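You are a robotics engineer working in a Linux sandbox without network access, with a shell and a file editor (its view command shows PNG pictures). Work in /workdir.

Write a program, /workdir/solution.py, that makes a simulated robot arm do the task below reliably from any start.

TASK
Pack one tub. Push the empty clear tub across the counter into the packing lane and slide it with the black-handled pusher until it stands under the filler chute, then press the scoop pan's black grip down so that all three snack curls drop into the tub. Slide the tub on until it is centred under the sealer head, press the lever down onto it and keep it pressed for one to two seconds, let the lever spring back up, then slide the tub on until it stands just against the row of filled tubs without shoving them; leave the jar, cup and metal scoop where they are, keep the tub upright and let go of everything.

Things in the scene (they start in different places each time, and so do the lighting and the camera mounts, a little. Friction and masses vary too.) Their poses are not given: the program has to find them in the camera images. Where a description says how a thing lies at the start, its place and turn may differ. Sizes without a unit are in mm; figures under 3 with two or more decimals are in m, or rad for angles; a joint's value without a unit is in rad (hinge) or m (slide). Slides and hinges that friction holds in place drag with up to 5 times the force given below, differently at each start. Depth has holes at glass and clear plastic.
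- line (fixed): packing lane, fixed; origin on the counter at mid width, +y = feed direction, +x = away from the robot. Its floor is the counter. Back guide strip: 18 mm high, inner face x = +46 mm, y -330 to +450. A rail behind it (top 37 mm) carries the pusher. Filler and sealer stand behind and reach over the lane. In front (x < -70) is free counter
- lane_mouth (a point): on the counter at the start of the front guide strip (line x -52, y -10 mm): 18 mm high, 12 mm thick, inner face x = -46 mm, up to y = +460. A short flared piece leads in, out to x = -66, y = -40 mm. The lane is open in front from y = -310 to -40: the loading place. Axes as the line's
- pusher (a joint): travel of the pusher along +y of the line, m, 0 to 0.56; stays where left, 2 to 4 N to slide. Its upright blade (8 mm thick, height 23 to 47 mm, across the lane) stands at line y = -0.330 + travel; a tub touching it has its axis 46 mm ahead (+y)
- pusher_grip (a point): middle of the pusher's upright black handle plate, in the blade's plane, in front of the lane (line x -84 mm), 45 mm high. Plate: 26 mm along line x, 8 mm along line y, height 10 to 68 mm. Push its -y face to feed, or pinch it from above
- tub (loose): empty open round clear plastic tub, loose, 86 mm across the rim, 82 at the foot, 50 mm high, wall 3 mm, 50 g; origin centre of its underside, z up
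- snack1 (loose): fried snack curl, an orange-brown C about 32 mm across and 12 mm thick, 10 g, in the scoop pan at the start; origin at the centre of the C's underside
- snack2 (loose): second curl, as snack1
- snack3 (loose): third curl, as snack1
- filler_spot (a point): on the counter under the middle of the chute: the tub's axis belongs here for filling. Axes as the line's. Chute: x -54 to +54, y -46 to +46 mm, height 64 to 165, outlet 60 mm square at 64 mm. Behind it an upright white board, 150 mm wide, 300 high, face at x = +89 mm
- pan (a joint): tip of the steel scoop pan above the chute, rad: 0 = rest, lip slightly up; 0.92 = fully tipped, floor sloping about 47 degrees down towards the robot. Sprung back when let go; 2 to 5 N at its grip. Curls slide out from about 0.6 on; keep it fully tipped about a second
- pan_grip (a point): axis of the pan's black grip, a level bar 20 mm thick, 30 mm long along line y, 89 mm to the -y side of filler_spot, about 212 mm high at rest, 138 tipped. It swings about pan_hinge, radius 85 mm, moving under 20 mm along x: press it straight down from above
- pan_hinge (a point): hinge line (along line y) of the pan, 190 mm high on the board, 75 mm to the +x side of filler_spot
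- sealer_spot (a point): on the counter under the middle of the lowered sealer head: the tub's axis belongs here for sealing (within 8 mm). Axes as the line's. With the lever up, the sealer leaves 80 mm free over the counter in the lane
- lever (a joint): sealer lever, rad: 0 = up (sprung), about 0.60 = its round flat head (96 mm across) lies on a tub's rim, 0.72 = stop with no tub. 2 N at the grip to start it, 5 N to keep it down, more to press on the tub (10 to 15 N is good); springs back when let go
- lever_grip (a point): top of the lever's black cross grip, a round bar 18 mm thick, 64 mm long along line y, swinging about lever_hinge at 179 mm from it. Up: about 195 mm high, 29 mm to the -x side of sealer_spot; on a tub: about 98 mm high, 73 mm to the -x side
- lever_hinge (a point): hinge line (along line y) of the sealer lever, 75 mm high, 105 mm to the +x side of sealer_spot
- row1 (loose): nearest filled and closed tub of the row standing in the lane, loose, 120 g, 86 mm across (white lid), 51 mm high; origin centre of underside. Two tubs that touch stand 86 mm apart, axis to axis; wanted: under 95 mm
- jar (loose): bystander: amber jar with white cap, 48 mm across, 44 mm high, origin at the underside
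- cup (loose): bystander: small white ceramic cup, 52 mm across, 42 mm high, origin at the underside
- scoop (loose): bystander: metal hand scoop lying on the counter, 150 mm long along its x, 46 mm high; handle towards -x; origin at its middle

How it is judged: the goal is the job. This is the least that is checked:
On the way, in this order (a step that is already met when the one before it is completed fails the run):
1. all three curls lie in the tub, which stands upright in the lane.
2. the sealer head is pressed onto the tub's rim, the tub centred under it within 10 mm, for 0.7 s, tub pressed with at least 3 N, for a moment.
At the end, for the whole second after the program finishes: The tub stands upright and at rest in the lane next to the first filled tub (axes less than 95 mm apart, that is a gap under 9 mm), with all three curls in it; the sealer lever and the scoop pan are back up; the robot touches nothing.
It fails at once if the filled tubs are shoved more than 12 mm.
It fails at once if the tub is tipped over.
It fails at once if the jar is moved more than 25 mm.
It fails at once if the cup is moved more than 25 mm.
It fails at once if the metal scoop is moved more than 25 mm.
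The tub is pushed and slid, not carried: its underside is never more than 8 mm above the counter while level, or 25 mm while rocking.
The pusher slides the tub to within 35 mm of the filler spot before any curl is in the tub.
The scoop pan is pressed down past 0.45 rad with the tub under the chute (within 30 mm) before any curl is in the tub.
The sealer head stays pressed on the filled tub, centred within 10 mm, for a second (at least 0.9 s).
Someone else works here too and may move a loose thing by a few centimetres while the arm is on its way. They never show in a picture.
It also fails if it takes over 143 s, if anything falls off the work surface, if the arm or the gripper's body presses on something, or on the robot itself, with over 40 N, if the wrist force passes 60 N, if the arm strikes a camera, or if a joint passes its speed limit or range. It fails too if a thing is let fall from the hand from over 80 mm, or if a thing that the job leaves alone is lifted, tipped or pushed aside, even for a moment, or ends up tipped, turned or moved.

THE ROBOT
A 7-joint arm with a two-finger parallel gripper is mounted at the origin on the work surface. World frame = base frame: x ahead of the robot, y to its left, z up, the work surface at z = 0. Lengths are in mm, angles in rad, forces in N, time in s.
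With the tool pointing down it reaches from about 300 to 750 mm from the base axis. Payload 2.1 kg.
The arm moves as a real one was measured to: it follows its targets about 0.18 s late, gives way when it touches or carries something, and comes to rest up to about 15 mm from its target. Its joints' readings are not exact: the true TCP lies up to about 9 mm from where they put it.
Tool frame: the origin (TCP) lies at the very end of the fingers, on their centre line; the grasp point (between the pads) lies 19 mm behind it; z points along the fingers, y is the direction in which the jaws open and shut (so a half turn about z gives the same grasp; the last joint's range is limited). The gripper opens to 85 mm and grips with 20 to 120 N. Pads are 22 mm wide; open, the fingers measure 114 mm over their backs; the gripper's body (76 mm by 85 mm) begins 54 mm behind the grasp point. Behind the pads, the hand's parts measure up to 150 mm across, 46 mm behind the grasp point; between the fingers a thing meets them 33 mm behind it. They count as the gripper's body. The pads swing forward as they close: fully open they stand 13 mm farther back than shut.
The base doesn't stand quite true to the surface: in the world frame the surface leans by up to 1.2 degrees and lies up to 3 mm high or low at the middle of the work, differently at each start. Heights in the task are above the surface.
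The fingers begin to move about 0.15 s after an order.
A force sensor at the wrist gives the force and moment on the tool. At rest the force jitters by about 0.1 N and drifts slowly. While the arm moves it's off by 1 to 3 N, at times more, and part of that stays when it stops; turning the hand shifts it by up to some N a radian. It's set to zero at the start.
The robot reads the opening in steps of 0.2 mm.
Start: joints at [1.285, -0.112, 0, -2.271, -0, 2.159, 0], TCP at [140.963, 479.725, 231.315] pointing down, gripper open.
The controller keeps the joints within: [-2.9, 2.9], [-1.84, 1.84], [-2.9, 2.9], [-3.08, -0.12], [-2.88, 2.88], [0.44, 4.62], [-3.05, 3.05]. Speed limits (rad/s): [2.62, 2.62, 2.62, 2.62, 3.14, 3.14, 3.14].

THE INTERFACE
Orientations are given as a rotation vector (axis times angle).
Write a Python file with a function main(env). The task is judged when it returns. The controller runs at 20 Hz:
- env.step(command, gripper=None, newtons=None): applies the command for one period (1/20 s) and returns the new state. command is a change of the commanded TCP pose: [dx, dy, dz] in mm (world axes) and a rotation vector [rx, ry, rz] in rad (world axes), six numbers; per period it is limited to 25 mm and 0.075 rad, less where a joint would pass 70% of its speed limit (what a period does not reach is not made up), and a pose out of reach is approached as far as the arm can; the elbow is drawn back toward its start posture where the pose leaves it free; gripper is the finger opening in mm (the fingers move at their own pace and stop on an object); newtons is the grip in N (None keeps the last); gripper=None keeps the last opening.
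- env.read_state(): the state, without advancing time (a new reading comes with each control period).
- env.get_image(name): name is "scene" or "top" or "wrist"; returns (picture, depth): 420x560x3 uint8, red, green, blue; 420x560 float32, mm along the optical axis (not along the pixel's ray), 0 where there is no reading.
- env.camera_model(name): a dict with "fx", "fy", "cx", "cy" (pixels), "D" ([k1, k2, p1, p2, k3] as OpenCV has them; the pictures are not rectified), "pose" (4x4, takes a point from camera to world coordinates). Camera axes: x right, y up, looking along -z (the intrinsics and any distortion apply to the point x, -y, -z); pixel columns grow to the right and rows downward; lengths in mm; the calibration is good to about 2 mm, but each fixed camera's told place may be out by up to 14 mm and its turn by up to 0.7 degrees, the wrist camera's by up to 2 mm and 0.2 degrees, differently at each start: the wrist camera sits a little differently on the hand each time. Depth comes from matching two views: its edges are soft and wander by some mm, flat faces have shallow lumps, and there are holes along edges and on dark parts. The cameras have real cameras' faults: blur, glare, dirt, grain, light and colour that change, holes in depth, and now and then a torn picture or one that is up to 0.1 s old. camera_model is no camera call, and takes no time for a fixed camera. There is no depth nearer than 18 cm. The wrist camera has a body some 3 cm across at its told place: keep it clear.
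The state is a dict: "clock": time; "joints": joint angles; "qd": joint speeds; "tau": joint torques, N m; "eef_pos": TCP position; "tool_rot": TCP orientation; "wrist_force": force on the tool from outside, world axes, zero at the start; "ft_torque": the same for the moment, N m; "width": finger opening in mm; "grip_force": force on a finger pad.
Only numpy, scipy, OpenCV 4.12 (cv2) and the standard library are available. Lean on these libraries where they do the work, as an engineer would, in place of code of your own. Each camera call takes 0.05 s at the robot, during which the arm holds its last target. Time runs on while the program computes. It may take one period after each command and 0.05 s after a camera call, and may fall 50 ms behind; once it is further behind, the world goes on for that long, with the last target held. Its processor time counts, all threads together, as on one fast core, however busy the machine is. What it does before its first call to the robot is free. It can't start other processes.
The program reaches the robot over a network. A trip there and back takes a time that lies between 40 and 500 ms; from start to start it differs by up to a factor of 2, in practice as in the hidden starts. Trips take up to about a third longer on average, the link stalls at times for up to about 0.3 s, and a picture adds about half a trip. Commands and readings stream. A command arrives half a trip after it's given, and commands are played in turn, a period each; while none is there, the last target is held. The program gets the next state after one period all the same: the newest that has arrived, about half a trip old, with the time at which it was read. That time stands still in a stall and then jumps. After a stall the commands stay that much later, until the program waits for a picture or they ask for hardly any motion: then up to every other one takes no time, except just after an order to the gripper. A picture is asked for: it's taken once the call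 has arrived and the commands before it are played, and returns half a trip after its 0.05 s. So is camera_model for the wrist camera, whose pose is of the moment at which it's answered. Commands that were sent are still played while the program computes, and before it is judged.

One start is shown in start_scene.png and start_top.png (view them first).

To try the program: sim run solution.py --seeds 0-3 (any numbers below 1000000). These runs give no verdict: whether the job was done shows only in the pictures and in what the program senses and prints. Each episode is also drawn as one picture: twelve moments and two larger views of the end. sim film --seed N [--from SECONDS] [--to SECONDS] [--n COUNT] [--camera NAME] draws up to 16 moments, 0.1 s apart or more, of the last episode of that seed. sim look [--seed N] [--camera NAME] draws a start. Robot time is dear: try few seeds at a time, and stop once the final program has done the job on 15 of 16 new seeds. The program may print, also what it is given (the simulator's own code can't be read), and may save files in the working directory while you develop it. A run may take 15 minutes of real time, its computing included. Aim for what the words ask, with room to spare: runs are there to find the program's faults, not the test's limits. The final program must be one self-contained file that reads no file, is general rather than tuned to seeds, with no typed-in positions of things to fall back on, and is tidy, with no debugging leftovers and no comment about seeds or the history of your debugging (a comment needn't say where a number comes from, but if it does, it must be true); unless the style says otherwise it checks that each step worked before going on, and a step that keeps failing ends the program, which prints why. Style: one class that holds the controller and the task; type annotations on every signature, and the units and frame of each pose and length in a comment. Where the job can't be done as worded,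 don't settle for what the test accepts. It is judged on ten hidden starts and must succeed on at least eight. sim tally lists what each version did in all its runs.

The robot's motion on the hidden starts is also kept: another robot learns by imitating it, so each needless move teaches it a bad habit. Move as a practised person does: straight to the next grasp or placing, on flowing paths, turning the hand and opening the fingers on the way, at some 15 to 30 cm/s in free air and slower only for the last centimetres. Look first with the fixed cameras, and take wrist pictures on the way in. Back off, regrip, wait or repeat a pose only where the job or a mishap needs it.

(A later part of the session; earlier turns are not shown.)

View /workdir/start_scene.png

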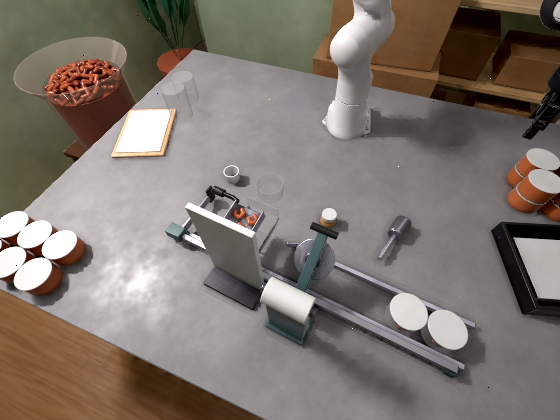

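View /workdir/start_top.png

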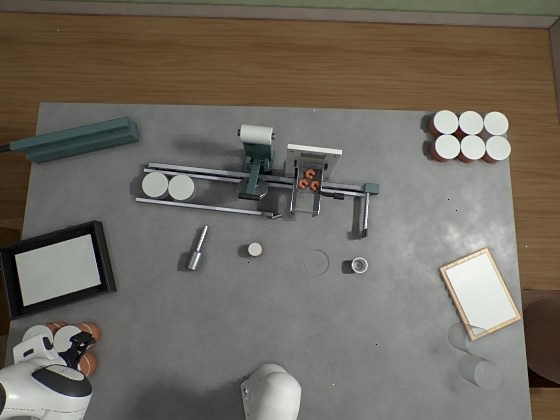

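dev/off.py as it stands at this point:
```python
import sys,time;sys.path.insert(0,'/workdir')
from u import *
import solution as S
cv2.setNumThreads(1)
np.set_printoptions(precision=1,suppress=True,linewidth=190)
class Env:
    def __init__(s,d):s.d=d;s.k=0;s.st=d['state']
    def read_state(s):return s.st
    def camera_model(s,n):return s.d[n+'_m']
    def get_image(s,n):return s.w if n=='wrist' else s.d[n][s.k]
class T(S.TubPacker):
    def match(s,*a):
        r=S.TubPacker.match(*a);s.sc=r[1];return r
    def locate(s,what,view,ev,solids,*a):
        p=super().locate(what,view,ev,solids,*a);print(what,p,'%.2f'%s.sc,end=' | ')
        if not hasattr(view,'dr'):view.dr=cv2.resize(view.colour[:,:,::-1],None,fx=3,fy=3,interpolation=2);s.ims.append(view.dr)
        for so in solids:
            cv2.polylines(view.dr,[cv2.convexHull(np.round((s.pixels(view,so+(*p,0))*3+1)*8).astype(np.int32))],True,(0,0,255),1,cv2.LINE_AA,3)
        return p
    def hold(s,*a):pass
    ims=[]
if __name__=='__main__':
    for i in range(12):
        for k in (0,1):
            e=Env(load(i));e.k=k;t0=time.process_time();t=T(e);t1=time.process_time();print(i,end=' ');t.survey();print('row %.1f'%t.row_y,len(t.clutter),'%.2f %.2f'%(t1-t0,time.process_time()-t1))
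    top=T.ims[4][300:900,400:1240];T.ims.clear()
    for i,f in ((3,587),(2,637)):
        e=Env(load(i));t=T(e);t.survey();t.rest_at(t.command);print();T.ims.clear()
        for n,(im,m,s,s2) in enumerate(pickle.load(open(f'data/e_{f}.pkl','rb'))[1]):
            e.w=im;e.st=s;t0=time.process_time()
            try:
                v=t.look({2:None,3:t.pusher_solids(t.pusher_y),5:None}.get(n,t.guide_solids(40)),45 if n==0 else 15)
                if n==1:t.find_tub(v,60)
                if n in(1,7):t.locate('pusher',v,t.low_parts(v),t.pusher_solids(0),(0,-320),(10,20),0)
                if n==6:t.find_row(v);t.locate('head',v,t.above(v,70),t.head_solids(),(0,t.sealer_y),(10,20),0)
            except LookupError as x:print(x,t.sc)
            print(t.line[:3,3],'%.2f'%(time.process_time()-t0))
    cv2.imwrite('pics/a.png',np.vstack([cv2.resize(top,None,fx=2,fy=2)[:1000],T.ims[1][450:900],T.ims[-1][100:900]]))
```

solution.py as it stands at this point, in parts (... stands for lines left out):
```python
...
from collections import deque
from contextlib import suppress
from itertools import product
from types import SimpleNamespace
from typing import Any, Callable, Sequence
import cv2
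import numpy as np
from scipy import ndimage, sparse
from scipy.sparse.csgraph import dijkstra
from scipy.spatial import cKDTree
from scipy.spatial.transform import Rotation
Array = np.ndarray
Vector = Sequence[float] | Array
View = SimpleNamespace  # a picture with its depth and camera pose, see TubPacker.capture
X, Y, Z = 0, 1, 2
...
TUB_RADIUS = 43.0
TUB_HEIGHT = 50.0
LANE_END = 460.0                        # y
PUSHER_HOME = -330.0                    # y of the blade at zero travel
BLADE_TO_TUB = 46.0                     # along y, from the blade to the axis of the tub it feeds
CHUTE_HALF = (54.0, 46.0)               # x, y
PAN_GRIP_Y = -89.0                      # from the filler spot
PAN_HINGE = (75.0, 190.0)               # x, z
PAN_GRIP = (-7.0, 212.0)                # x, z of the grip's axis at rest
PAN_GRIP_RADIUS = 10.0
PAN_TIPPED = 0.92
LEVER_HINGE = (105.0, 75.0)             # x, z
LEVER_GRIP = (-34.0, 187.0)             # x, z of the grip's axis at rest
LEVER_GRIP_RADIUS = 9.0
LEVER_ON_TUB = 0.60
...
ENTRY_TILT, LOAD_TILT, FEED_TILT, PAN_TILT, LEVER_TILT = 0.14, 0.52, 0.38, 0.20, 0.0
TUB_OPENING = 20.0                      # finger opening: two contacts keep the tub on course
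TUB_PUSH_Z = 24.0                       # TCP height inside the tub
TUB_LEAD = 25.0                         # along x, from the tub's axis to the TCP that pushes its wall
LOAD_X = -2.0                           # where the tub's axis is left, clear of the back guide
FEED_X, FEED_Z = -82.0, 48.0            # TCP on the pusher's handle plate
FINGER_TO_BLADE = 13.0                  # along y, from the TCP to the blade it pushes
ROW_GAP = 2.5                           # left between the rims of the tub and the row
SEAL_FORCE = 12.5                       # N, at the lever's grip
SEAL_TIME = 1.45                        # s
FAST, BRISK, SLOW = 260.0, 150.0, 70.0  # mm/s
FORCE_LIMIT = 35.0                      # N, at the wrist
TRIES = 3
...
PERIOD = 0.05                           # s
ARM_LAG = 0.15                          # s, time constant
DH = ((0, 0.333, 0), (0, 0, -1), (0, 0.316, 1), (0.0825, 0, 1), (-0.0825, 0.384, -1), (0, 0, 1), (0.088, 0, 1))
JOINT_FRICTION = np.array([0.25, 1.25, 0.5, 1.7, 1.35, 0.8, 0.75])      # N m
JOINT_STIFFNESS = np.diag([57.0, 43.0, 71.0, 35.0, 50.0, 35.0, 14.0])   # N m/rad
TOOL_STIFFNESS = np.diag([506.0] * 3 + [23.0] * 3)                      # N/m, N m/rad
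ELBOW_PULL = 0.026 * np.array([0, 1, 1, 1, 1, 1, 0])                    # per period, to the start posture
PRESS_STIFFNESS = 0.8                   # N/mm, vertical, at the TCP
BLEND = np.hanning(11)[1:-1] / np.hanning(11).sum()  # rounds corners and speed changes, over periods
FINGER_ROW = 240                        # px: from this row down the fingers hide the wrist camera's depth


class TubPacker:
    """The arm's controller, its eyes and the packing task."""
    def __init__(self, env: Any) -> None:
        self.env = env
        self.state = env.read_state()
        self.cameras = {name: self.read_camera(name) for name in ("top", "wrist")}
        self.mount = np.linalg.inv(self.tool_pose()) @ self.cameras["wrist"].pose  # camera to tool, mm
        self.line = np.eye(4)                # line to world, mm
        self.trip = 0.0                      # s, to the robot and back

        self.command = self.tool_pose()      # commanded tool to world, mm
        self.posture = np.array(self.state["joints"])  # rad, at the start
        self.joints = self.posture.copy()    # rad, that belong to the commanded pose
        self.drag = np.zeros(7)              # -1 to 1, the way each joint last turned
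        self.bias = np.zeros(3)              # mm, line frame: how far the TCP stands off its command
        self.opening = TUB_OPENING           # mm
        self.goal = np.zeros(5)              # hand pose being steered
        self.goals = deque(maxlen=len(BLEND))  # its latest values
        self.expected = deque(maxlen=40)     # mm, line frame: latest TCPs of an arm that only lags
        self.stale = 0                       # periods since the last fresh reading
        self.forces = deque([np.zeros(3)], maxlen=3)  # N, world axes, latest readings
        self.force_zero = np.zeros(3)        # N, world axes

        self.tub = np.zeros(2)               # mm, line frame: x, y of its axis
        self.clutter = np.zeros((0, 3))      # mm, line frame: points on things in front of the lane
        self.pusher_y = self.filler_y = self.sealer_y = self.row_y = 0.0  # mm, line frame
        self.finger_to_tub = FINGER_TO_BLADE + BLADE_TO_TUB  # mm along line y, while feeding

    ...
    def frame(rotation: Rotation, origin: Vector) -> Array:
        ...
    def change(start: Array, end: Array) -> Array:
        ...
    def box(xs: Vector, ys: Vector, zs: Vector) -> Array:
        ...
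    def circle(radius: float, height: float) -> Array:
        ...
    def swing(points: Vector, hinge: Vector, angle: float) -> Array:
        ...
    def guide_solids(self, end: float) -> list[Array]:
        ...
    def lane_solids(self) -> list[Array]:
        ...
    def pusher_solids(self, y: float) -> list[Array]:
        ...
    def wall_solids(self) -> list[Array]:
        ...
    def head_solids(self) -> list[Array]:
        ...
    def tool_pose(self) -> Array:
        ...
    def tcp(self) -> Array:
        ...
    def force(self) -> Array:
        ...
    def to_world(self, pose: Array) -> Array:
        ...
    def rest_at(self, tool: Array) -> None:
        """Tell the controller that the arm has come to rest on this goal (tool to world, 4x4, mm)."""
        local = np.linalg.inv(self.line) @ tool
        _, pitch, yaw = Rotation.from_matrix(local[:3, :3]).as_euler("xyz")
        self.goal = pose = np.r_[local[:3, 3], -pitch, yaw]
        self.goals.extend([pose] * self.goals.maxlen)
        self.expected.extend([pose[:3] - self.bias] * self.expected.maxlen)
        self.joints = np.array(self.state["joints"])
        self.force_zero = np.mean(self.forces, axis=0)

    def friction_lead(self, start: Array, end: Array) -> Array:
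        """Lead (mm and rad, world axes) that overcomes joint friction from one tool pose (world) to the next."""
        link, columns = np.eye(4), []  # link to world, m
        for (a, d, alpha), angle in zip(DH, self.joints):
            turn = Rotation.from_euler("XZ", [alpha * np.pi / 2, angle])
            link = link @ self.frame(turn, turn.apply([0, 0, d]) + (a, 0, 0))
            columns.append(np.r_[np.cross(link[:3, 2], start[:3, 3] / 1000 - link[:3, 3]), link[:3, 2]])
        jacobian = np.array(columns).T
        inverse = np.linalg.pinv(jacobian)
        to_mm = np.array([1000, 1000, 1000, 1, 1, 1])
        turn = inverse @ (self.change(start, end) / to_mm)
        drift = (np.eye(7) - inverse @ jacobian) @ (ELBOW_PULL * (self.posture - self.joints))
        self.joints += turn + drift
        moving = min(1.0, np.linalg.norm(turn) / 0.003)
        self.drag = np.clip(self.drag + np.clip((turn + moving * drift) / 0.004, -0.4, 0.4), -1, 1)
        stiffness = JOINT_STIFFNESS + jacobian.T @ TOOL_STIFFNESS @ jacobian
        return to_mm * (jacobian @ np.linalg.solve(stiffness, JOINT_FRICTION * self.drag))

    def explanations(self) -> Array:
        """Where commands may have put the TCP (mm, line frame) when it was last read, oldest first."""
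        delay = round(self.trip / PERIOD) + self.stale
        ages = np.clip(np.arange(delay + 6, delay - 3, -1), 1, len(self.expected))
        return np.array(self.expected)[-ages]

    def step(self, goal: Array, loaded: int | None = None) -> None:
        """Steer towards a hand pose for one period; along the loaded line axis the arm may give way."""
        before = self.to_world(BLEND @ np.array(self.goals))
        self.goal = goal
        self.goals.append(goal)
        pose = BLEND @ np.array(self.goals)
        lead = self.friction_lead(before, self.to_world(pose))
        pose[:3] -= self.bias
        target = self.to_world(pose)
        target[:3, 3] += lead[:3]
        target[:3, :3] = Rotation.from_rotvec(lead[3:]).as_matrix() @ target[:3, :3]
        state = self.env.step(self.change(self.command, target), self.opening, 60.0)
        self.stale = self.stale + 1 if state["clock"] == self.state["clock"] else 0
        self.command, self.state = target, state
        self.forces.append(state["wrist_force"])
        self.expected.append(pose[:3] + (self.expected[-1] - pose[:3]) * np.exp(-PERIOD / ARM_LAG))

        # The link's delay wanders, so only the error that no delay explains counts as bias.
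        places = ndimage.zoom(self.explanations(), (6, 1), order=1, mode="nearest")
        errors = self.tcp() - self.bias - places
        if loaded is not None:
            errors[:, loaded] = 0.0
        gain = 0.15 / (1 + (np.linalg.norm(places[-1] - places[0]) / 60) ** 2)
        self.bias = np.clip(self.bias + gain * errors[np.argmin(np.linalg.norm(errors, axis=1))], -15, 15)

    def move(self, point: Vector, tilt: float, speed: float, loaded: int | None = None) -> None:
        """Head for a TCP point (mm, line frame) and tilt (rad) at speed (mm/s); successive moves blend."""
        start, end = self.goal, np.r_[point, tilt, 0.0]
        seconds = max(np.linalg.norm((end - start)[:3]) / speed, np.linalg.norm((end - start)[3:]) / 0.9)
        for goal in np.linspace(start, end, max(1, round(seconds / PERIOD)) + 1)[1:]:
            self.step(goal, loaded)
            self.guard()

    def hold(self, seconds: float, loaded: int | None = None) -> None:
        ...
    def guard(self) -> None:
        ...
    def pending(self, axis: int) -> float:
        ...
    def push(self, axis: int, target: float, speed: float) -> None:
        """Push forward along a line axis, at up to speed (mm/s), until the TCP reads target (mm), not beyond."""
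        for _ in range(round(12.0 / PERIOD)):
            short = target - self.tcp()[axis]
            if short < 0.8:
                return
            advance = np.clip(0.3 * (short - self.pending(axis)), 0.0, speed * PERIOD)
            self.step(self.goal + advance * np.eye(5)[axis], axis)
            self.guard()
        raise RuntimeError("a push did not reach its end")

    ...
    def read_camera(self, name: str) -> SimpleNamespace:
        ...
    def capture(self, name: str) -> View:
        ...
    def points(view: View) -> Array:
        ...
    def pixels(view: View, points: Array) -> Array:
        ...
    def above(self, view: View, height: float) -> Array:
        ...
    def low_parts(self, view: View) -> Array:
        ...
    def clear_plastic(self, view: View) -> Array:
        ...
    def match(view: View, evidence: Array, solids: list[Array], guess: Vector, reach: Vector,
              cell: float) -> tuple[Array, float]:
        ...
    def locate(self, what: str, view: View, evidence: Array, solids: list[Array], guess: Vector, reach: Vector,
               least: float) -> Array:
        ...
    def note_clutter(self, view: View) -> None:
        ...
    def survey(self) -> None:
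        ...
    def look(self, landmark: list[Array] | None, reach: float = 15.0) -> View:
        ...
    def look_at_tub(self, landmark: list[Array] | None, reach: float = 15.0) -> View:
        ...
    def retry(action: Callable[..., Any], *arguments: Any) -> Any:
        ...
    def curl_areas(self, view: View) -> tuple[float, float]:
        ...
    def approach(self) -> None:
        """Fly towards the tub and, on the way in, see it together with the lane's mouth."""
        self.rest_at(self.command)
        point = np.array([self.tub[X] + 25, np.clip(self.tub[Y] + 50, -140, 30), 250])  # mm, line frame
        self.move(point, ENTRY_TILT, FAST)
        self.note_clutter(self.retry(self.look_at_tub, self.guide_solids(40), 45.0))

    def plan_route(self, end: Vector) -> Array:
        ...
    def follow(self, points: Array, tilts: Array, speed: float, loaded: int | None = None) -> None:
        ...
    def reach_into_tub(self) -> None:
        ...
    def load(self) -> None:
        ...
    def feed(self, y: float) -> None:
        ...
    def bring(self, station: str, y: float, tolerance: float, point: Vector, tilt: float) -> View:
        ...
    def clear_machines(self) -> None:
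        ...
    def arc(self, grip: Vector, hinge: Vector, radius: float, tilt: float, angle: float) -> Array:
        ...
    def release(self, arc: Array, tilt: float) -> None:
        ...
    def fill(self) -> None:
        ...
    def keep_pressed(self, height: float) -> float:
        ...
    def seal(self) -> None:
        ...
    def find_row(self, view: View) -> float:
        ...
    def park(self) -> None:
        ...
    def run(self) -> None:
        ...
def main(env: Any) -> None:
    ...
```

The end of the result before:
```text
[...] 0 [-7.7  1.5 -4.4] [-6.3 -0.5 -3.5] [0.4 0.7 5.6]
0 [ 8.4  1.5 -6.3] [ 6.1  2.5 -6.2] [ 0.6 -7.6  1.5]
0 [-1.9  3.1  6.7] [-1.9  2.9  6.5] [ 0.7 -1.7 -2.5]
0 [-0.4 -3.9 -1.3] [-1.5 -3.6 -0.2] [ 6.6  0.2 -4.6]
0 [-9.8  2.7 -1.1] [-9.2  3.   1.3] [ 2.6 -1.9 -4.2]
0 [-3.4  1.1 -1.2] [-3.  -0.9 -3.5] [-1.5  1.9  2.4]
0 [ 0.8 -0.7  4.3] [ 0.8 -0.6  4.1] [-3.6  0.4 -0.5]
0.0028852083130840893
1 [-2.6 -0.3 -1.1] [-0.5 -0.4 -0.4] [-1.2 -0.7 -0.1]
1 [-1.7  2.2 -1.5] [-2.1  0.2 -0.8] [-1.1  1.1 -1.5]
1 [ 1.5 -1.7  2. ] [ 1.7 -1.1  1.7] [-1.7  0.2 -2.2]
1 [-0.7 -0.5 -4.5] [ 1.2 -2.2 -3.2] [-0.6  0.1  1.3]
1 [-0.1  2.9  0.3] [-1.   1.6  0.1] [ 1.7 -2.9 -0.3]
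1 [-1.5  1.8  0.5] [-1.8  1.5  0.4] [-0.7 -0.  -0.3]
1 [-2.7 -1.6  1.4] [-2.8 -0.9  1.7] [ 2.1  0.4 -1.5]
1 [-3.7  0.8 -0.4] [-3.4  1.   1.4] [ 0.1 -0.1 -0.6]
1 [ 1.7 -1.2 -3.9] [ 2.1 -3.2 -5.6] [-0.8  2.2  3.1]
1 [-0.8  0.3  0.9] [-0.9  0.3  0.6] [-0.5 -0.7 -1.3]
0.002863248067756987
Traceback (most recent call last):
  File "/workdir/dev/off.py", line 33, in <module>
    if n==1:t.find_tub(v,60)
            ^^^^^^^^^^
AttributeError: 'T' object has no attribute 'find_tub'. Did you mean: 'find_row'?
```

```bash
cd /workdir; export OMP_NUM_THREADS=1 OPENBLAS_NUM_THREADS=1; sed -i '/t.find_tub/d; s/for i in range(12)/for i in range(3)/' dev/off.py; python3 dev/off.py | tail -18| cut -c1-170
cat > dev/hook.py <<'E'

import pickle,traceback
np.set_printoptions(precision=1,suppress=True,linewidth=200)
class Rec:
    def __init__(s,e):s.e=e;s.calls=[]
    def __getattr__(s,n):
        def f(*a):
            r=getattr(s.e,n)(*a);s.calls.append((n,a,r));return r
        return f
class Dev(TubPacker):
    def __init__(s,e):
        s.L=[];s.tr=[];s.views=[];s.ph='';super().__init__(e)
    def say(s,*a):s.L.append('%5.1f '%s.state['clock']+' '.join(map(str,a)))
    def match(s,*a):
        r=TubPacker.match(*a);s.sc=r[1];return r
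    def capture(s,n):
        v=super().capture(n);v.dr=[];s.views.append(v);return v
    def locate(s,what,view,ev,solids,guess,*a):
        try:p=super().locate(what,view,ev,solids,guess,*a)
        except LookupError:s.say('  MISS',what,'%.2f'%s.sc);raise
        s.say('  see',what,p,'d',p-guess,'%.2f'%s.sc);view.dr.append((view.pose.copy(),[so+(*p,0) for so in solids]));return p
    def step(s,g,l=None):
        super().step(g,l);s.tr.append((s.ph,s.state['clock'],g[:3].copy(),s.tcp(),s.force(),s.bias.copy(),s.state['width']))
    def push(s,ax,t,v):
        n=len(s.tr);super().push(ax,t,v);s.say('  push',ax,'%.1f'%t,s.tcp(),'F',s.force(),'defl %.1f'%(s.goal[ax]-s.tcp()[ax]),'T',(len(s.tr)-n)/20)
def _w(n,ret=False):
    def f(s,*a):
        if not ret:s.ph=n
        r=getattr(TubPacker,n)(s,*a)
        if ret:s.say(' ',n,np.round(r,2))
        return r
    if hasattr(TubPacker,n):setattr(Dev,n,f)
for n in 'approach reach_into_tub plan_route feed release clear_machines look'.split():_w(n)
for n in 'curl_areas keep_pressed row_gap'.split():_w(n,True)
def main(env):
    e=Rec(env);t=Dev(e);res='OK'
    try:t.run()
    except Exception as x:res='FAIL '+repr(x)+(traceback.format_exc() if type(x) not in (LookupError,RuntimeError) else '')
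    T=t.state['clock'];tag='%d'%(abs(t.cameras['top'].pose[:3,3].prod())%1e7)
    for n in ('scene',):e.camera_model(n);e.get_image(n)
    V=[dict(colour=v.colour,holes=v.holes,pose=v.pose,dr=[[t.pixels(View(pose=p,camera=v.camera),so) for so in ss] for p,ss in v.dr]) for v in t.views]
    pickle.dump(dict(L=t.L,tr=t.tr,V=V,calls=e.calls,res=res,trip=t.trip,st=(t.filler_y,t.sealer_y,t.row_y)),open('/workdir/data/r_%s.pkl'%tag,'wb'))
    print(res,'T %.1f trip %.2f'%(T,t.trip));print('TAG',tag)
E
cat > dev/go.sh <<'E'
cd /workdir; cat solution.py dev/hook.py > dev/run.py; sim run dev/run.py --seeds $1 > /tmp/o.txt
awk '/^seed/{s=$2; sub(":","",s)} /TAG/{system("mv data/r_"$2".pkl data/run"s".pkl");next} /printed:/{next} {sub(/\(forces sm.*limit\)/,"");print}' /tmp/o.txt
E
cat > dev/show.py <<'E'
import pickle,sys,numpy as np,cv2
np.set_printoptions(precision=1,suppress=True,linewidth=200)
d=pickle.load(open(f'/workdir/data/run{sys.argv[1]}.pkl','rb'))
if len(sys.argv)>2:
    a,b,k=map(float,sys.argv[2:5])
    for r in [r for r in d['tr'] if a<=r[1]<=b][::int(k)]:print(r[0][:5],'%.2f'%r[1],'g',*r[2].round().astype(int),'p',*r[3].round(1),'F',*r[4].round(1),'b',*r[5].round().astype(int))
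else:
    print('\n'.join(d['L']));ims=[]
    for v in d['V']:
        im=v['colour'][:,:,::-1].copy();im[v['holes']]=im[v['holes']]*.8+[50,0,0]
        for ss in v['dr']:
            for p in ss:cv2.polylines(im,[cv2.convexHull(np.round(p*8).astype(np.int32))],True,(0,200,0),1,8,3)
        ims.append(im)
    ims+=[d['calls'][-1][2][0][:,:,::-1]];ims=ims[1:];ims+=[ims[0]*0]*(-len(ims)%3)
    cv2.imwrite('/workdir/pics/a.png',np.vstack([np.hstack(ims[i:i+3]) for i in range(0,len(ims),3)]))
E
time bash dev/go.sh 3; python3 dev/show.py 3
```

View /workdir/pics/a.png

```text
lane [0. 2.] 0.53 | pusher [   0.  -325.2] 0.63 | filler [   0.  -102.2] 0.60 | sealer [ 0. 83.] 0.76 | tub [-202.8 -168.8] 0.58 | 
lane [ 6.8 -4.1] 0.79 | lane [ 0.2 -0.4] 0.80 | [597.6  -2.    6.3] 0.03
lane [-3.3 -6.1] 0.47 | lane [ 0.  -0.2] 0.47 | pusher [  -0.4 -322.1] 0.36 | [593.7  -5.3   2.4] 0.03
[593.3  -6.    2.7] 0.00
lane [-7.2 10.2] 0.38 | [586.2   4.    0.4] 0.02
lane [10.8 -2.4] 0.64 | [596.7   1.5   3. ] 0.02
[596.    1.1   5.7] 0.00
lane [2.2 0.1] 0.80 | lane [-0.2 -0.1] 0.80 | row [  0.  288.4] 0.60 | head [-2.9 83.4] 0.43 | [597.4   1.2   5.9] 0.05
lane [-1.  -5.2] 0.80 | pusher [  -0.9 -322.2] 0.72 | [597.1  -2.2   2.9] 0.03
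lane [0. 0.] 0.59 | pusher [   0.  -316.8] 0.57 | filler [  0.  -93.5] 0.59 | sealer [ 0.  69.2] 0.74 | tub [-171.8   36.6] 0.60 | 
lane [ -3.6 -13.6] 0.80 | lane [ 0.1 -0.4] 0.80 | [635.9 -17.5   4.9] 0.03
lane [-2.2 -9.6] 0.79 | lane [ 0.2 -0.4] 0.79 | pusher [   0.  -315.5] 0.47 | [632.8 -22.5   3.8] 0.04
[632.7 -22.8   4.4] 0.00
lane [-3.8  6.5] 0.44 | [629.9 -16.    3.4] 0.02
lane [ 4.6 -0.5] 0.75 | [634.2 -17.    4.2] 0.03
[633.7 -17.3   5.8] 0.00
lane [1.8 0.8] 0.80 | lane [ 0.  -0.2] 0.80 | row [  0.  298.6] 0.59 | head [-0.5 70.7] 0.60 | [635.1 -16.6   6.1] 0.04
lane [-0.8 -5.8] 0.77 | pusher [  -1.8 -316.5] 0.71 | [634.7 -20.3   3.3] 0.03
seed 3: ran (23.08 s, 0.36 s of it while the program computed)
  peaks : {'wrist_N': 13.6, 'joint_speed': 0.53}
    FAIL RuntimeError('the tub stands -4 mm across, 17 mm along from the chute') T 20.7 trip 0.43
seed 3 drawn, picture: /workdir/pics/film_15_3.png
1 run
  1.1   see lane [0. 0.] d [0. 0.] 0.58
  1.1   see pusher [   0.  -322.2] d [0.  7.8] 0.63
  1.1   see filler [   0.  -101.8] d [   0.  -101.8] 0.58
  1.1   see sealer [ 0.  84.5] d [  0.  -53.8] 0.72
  1.1   see tub [-201.9 -167.4] d [  -1.9 -117.4] 0.60
  5.2   see lane [ 3.5 -1.9] d [ 3.5 -1.9] 0.30
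  5.2   see lane [ 0.  -0.6] d [ 0.  -0.6] 0.30
  5.2   see tub [-199.4 -166.9] d [2.5 0.5] 0.83
  7.3   see tub [-198.7 -163.4] d [0.8 3.5] 0.62
 12.3   push 0 23.0 [  22.9 -238.5   25.7] F [-0.5 -0.5  0.3] defl -1.9 T 2.15
 14.6   see lane [4.1 4.6] d [4.1 4.6] 0.61
 14.6   see tub [  -4.2 -242.8] d [-2.2 -3.8] 0.64
 17.8   push 1 -160.8 [ -86.5 -160.1   46.9] F [ -5.8 -10.1   4. ] defl 38.9 T 2.55
 20.7   see lane [-0.3 -7.8] d [-0.3 -7.8] 0.80
 20.7   see tub [ -4.2 -84.3] d [ 0.  16.8] 0.27

real	0m37.085s
user	0m0.046s
sys	0m0.010s
```

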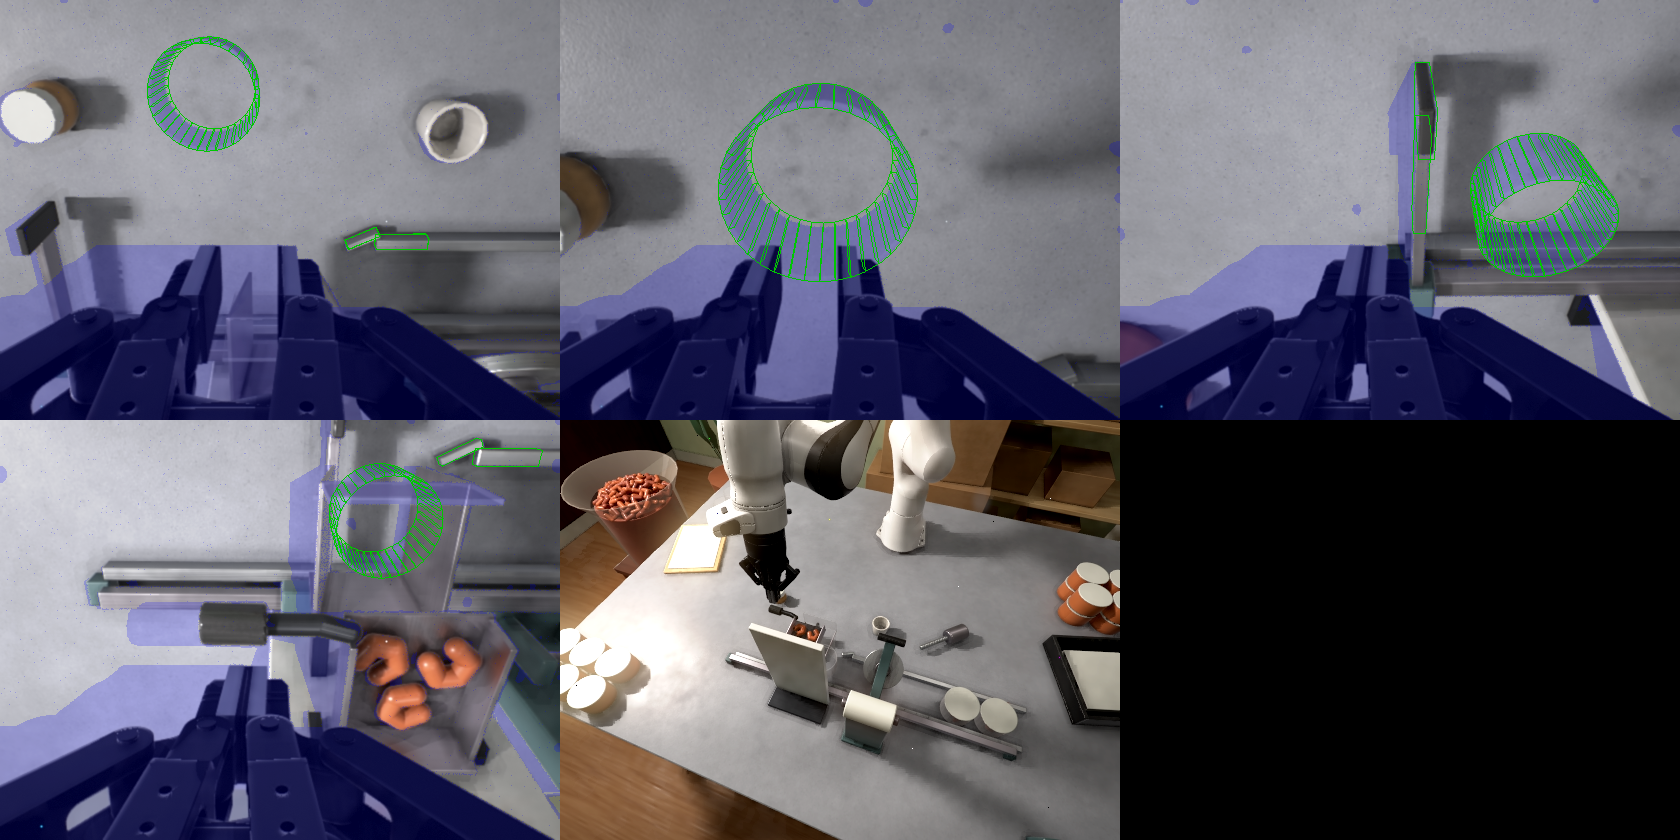

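```bash
cd /workdir; python3 dev/show.py 3 7 13 5; python3 dev/show.py 3 14.6 21 3
```

```text
look 7.32 g -187 -166 87 p -188.9 -164.5 87.9 F 0.0 -0.4 -0.0 b 0 -1 -3
look 7.58 g -195 -163 61 p -189.0 -164.8 87.9 F -0.3 -0.7 -0.1 b -2 1 -5
look 7.79 g -195 -163 44 p -188.9 -164.8 87.9 F -0.3 -0.8 -0.2 b -3 1 -6
look 8.03 g -194 -163 27 p -188.5 -164.6 88.2 F -0.4 -0.7 -0.1 b -4 1 -6
look 8.29 g -194 -163 24 p -188.6 -163.6 82.1 F -0.2 -0.8 0.7 b -3 2 -6
look 8.54 g -194 -163 24 p -192.6 -161.7 62.9 F 0.0 -0.9 0.1 b -2 2 -6
look 8.81 g -194 -163 24 p -192.6 -161.6 43.7 F -0.2 -0.6 0.1 b -2 3 -6
plan_ 8.96 g -173 -176 24 p -192.4 -162.2 34.4 F -0.2 -0.8 -0.3 b -2 3 -5
plan_ 9.28 g -148 -192 24 p -192.7 -163.8 26.5 F -0.3 -0.7 -0.2 b -2 2 -4
plan_ 9.57 g -121 -207 24 p -191.9 -164.5 26.7 F -0.4 -0.8 0.1 b -2 2 -4
plan_ 9.75 g -94 -220 24 p -187.8 -166.3 28.1 F -0.4 -0.4 0.2 b -1 2 -3
plan_ 10.05 g -67 -234 24 p -167.4 -179.8 30.2 F -0.4 -0.2 -0.1 b -1 2 -1
plan_ 10.30 g -41 -239 24 p -143.8 -193.2 29.4 F -0.4 -0.8 0.2 b -1 2 0
plan_ 10.54 g -16 -239 24 p -123.3 -205.5 26.0 F -1.1 -0.6 0.5 b -1 2 0
plan_ 10.82 g 9 -239 24 p -96.0 -218.0 21.3 F -0.9 0.2 -0.2 b -1 2 -2
plan_ 11.07 g 18 -239 24 p -66.7 -239.1 18.5 F -0.6 -0.9 0.1 b -1 2 -3
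plan_ 11.28 g 21 -239 24 p -41.3 -243.2 17.0 F -0.7 -0.9 0.3 b -1 1 -5
plan_ 11.53 g 21 -239 24 p -13.3 -238.1 18.1 F -0.6 -0.2 0.0 b -1 1 -6
plan_ 11.76 g 21 -239 24 p 7.8 -239.6 22.3 F -0.1 -0.6 0.1 b -1 2 -6
plan_ 12.03 g 21 -239 24 p 19.6 -239.9 25.2 F -0.3 -0.7 0.1 b -1 1 -5
plan_ 12.30 g 21 -239 24 p 22.9 -238.5 25.7 F -0.5 -0.5 0.3 b -1 1 -5
plan_ 12.53 g -2 -239 56 p 24.6 -239.7 26.8 F -0.6 -0.6 0.1 b 1 1 -4
plan_ 12.79 g -14 -239 92 p 27.3 -239.0 28.4 F -0.5 -0.6 0.2 b 3 1 -3
feed 14.72 g -72 -348 122 p -72.1 -346.1 140.0 F -0.0 0.2 0.1 b 7 0 -2
feed 14.91 g -82 -349 87 p -72.3 -346.4 139.9 F 0.2 -0.2 0.3 b 5 0 0
feed 14.93 g -82 -349 64 p -72.3 -346.5 139.9 F 0.1 -0.2 0.4 b 4 0 0
feed 15.22 g -82 -346 48 p -72.5 -346.7 139.9 F 0.1 -0.1 0.3 b 3 0 1
feed 15.36 g -82 -335 48 p -72.5 -346.7 139.9 F 0.1 -0.2 0.2 b 2 0 1
feed 15.47 g -82 -313 48 p -72.5 -346.7 139.9 F 0.2 -0.0 0.3 b 2 0 1
feed 15.65 g -82 -290 48 p -73.1 -347.0 138.8 F 0.6 0.0 0.6 b 2 0 2
feed 15.82 g -82 -268 48 p -78.4 -347.4 121.4 F 0.8 -0.4 1.3 b 2 0 5
feed 15.97 g -82 -245 48 p -85.5 -346.6 92.0 F 0.3 -0.6 0.2 b 1 0 6
feed 16.09 g -82 -223 48 p -88.8 -345.9 67.0 F -0.4 -0.6 -0.7 b 0 0 6
feed 16.22 g -82 -200 48 p -89.6 -343.2 49.4 F -0.0 -0.4 -0.7 b -2 0 6
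feed 16.40 g -82 -178 48 p -87.8 -341.7 44.9 F -2.3 -7.2 0.3 b -2 0 5
feed 16.56 g -82 -155 48 p -87.5 -337.3 45.2 F -2.2 -11.5 -0.5 b -3 0 5
feed 16.69 g -82 -136 48 p -87.3 -323.4 45.5 F -3.9 -11.8 1.6 b -3 0 4
feed 16.82 g -82 -126 48 p -87.1 -305.4 45.7 F -4.4 -11.6 2.2 b -3 0 4
feed 16.97 g -82 -122 48 p -86.9 -282.4 45.9 F -5.6 -10.7 3.0 b -4 0 4
feed 17.17 g -82 -121 48 p -86.8 -252.1 46.2 F -5.9 -10.8 3.4 b -4 0 4
feed 17.30 g -82 -121 48 p -86.7 -232.0 46.3 F -5.9 -11.6 2.9 b -5 0 4
feed 17.46 g -82 -121 48 p -86.6 -207.9 46.5 F -6.4 -11.7 3.1 b -6 0 4
feed 17.59 g -82 -121 48 p -86.6 -187.1 46.7 F -6.9 -11.1 3.5 b -6 0 3
feed 17.70 g -82 -121 48 p -86.6 -171.7 46.8 F -6.1 -10.6 3.9 b -7 0 3
feed 17.81 g -82 -121 48 p -86.5 -160.1 46.9 F -5.8 -10.1 4.0 b -7 0 3
feed 18.07 g -82 -142 50 p -86.6 -148.2 47.0 F -5.8 -10.0 3.7 b -8 0 3
feed 18.20 g -82 -163 52 p -86.6 -147.8 47.0 F -5.9 -9.9 4.0 b -9 0 3
feed 18.37 g -82 -170 78 p -86.7 -147.8 47.0 F -6.3 -9.7 4.2 b -9 0 3
feed 18.52 g -82 -172 117 p -86.7 -147.8 47.0 F -6.7 -9.7 4.4 b -10 0 3
feed 18.67 g -82 -175 157 p -86.7 -147.8 47.0 F -6.9 -9.6 4.5 b -10 0 3
feed 18.82 g -82 -178 197 p -86.6 -147.8 47.1 F -8.1 -9.5 4.8 b -11 0 2
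feed 18.98 g -82 -180 238 p -86.6 -148.2 46.9 F -4.7 -5.5 3.6 b -11 0 2
feed 19.07 g -41 -187 245 p -84.8 -148.7 47.2 F -0.3 -0.3 0.0 b -11 0 1
look 19.22 g -13 -191 250 p -77.3 -156.0 52.1 F 0.5 0.3 -0.2 b -11 0 0
look 19.38 g -13 -191 250 p -70.9 -167.8 67.4 F 0.4 -0.9 -1.1 b -9 0 -2
look 19.52 g -13 -191 250 p -66.5 -175.2 97.0 F 0.9 -0.7 -1.0 b -8 0 -5
look 19.67 g -13 -191 250 p -64.3 -179.8 136.6 F 0.6 -0.2 0.2 b -6 -1 -7
```

```bash
cd /workdir; (cat dev/ed.py; cat <<'E'
rep('''        self.forces = deque(''','''        self.backlog = 0                     # periods by which stalls may have put the commands behind
        self.blind = 0                       # periods for which readings may still show a contact
        self.compliance = np.zeros(3)        # mm/N, along the line axes
        self.forces = deque(''')
rep('''        self.joints = np.array(self.state["joints"])
''','''        self.joints = np.array(self.state["joints"])
        self.backlog = self.blind = 0
''')
rep('''        return to_mm * (jacobian @ np''','''        along_line = self.line[:3, :3].T @ jacobian[:3]
        self.compliance = 1000 * np.diag(along_line @ np.linalg.solve(stiffness, along_line.T))
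        return to_mm * (jacobian @ np''')
between('        delay = round(self.trip','        return np.array(self.expected)','''        oldest = round(1.35 * self.trip / PERIOD) + self.backlog + 4
        ages = np.clip(np.arange(oldest, round(self.trip / PERIOD) - 2, -1) + self.stale, 1, len(self.expected))
''')
rep('along the loaded line axis the arm may give way','while touching, the arm is left to give way')
rep('''        self.command, self.state = target''','''        self.backlog = max(self.backlog, self.stale)
        self.command, self.state = target''')
between("        # The link's delay wanders","    def move(",'''        places = self.explanations()
        self.blind = len(places) + len(BLEND) + round(self.trip / PERIOD) if touching else self.blind - 1
        if self.blind <= 0:
            # The link's delay wanders, so only the error that no delay explains counts as bias.
            errors = self.tcp() - self.bias - ndimage.zoom(places, (6, 1), order=1, mode="nearest")
            gain = 0.08 / (1 + (np.linalg.norm(places[-1] - places[0]) / 30) ** 2)
            self.bias += gain * (errors[np.argmin(np.linalg.norm(errors, axis=1))] - self.bias)

''')
s=s.replace('loaded: int | None = None','touching: bool = False').replace(', loaded)',', touching)')
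s=s.replace('FAST, Y)','FAST)').replace('BRISK, Y)','BRISK, touching=True)').replace(', Z)\n',', touching=True)\n')
between("            advance = np.clip(0.3","            self.guard()",'''            # Two cautious estimates of how far the arm gives way: from the force and from its lag.
            by_force = -0.8 * self.force()[axis] * self.compliance[axis] - 3
            by_lag = self.goal[axis] - self.pending(axis) - self.tcp()[axis]
            advance = np.clip(0.14 * (target + max(by_force, by_lag) - self.goal[axis]), 0.0, speed * PERIOD)
            self.step(self.goal + advance * np.eye(5)[axis], touching=True)
''')
rep('PRESS_STIFFNESS = 0.8 ','PRESS_STIFFNESS = 0.6 ')
rep('self.tub[X] + 25, np.clip(self.tub[Y] + 50, -140, 30), 250]','max(self.tub[X] + 25, -150), np.clip(self.tub[Y] + 50, -140, 30), 250]')
open('solution.py','w').write(s)
E
) | python3 -; bash dev/go.sh 3; python3 dev/show.py 3
```

View /workdir/pics/a.png

```text
seed 3: ran (12.52 s, 0.24 s of it while the program computed)
  peaks : {'wrist_N': 1.47, 'joint_speed': 0.51}
    FAIL TypeError("Dev.step() got an unexpected keyword argument 'touching'")Traceback (most recent call last):
      File "/workdir/dev/run.py", line 718, in main
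        try:t.run()
            ~~~~~^^
      File "/workdir/dev/run.py", line 666, in run
        self.load()
        ~~~~~~~~~^^
      File "/workdir/dev/run.py", line 547, in load
        self.push(X, LOAD_X + TUB_LEAD, 100.0)
        ~~~~~~~~~^^^^^^^^^^^^^^^^^^^^^^^^^^^^^
      File "/workdir/dev/run.py", line 706, in push
        n=len(s.tr);super().push(ax,t,v);s.say('  push',ax,'%.1f'%t,s.tcp(),'F',s.force(),'defl %.1f'%(s.goal[ax]-s.tcp()[ax]),'T',(len(s.tr)-n)/20)
                    ~~~~~~~~~~~~^^^^^^^^
      File "/workdir/dev/run.py", line 278, in push
        self.step(self.goal + advance * np.eye(5)[axis], touching=True)
        ~~~~~~~~~^^^^^^^^^^^^^^^^^^^^^^^^^^^^^^^^^^^^^^^^^^^^^^^^^^^^^^
    TypeError: Dev.step() got an unexpected keyword argument 'touching'
     T 10.1 trip 0.43
seed 3 drawn, picture: /workdir/pics/film_16_3.png
1 run
  1.1   see lane [0. 0.] d [0. 0.] 0.58
  1.1   see pusher [   0.  -322.2] d [0.  7.8] 0.63
  1.1   see filler [   0.  -101.8] d [   0.  -101.8] 0.58
  1.1   see sealer [ 0.  84.5] d [  0.  -53.8] 0.72
  1.1   see tub [-201.9 -167.4] d [  -1.9 -117.4] 0.60
  5.2   see lane [ 6.  -2.1] d [ 6.  -2.1] 0.76
  5.2   see lane [-0.1 -0.2] d [-0.1 -0.2] 0.76
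  5.2   see tub [-202.7 -165.2] d [-0.8  2.2] 0.73
  7.3   see tub [-202.4 -163.4] d [0.2 1.8] 0.65
```

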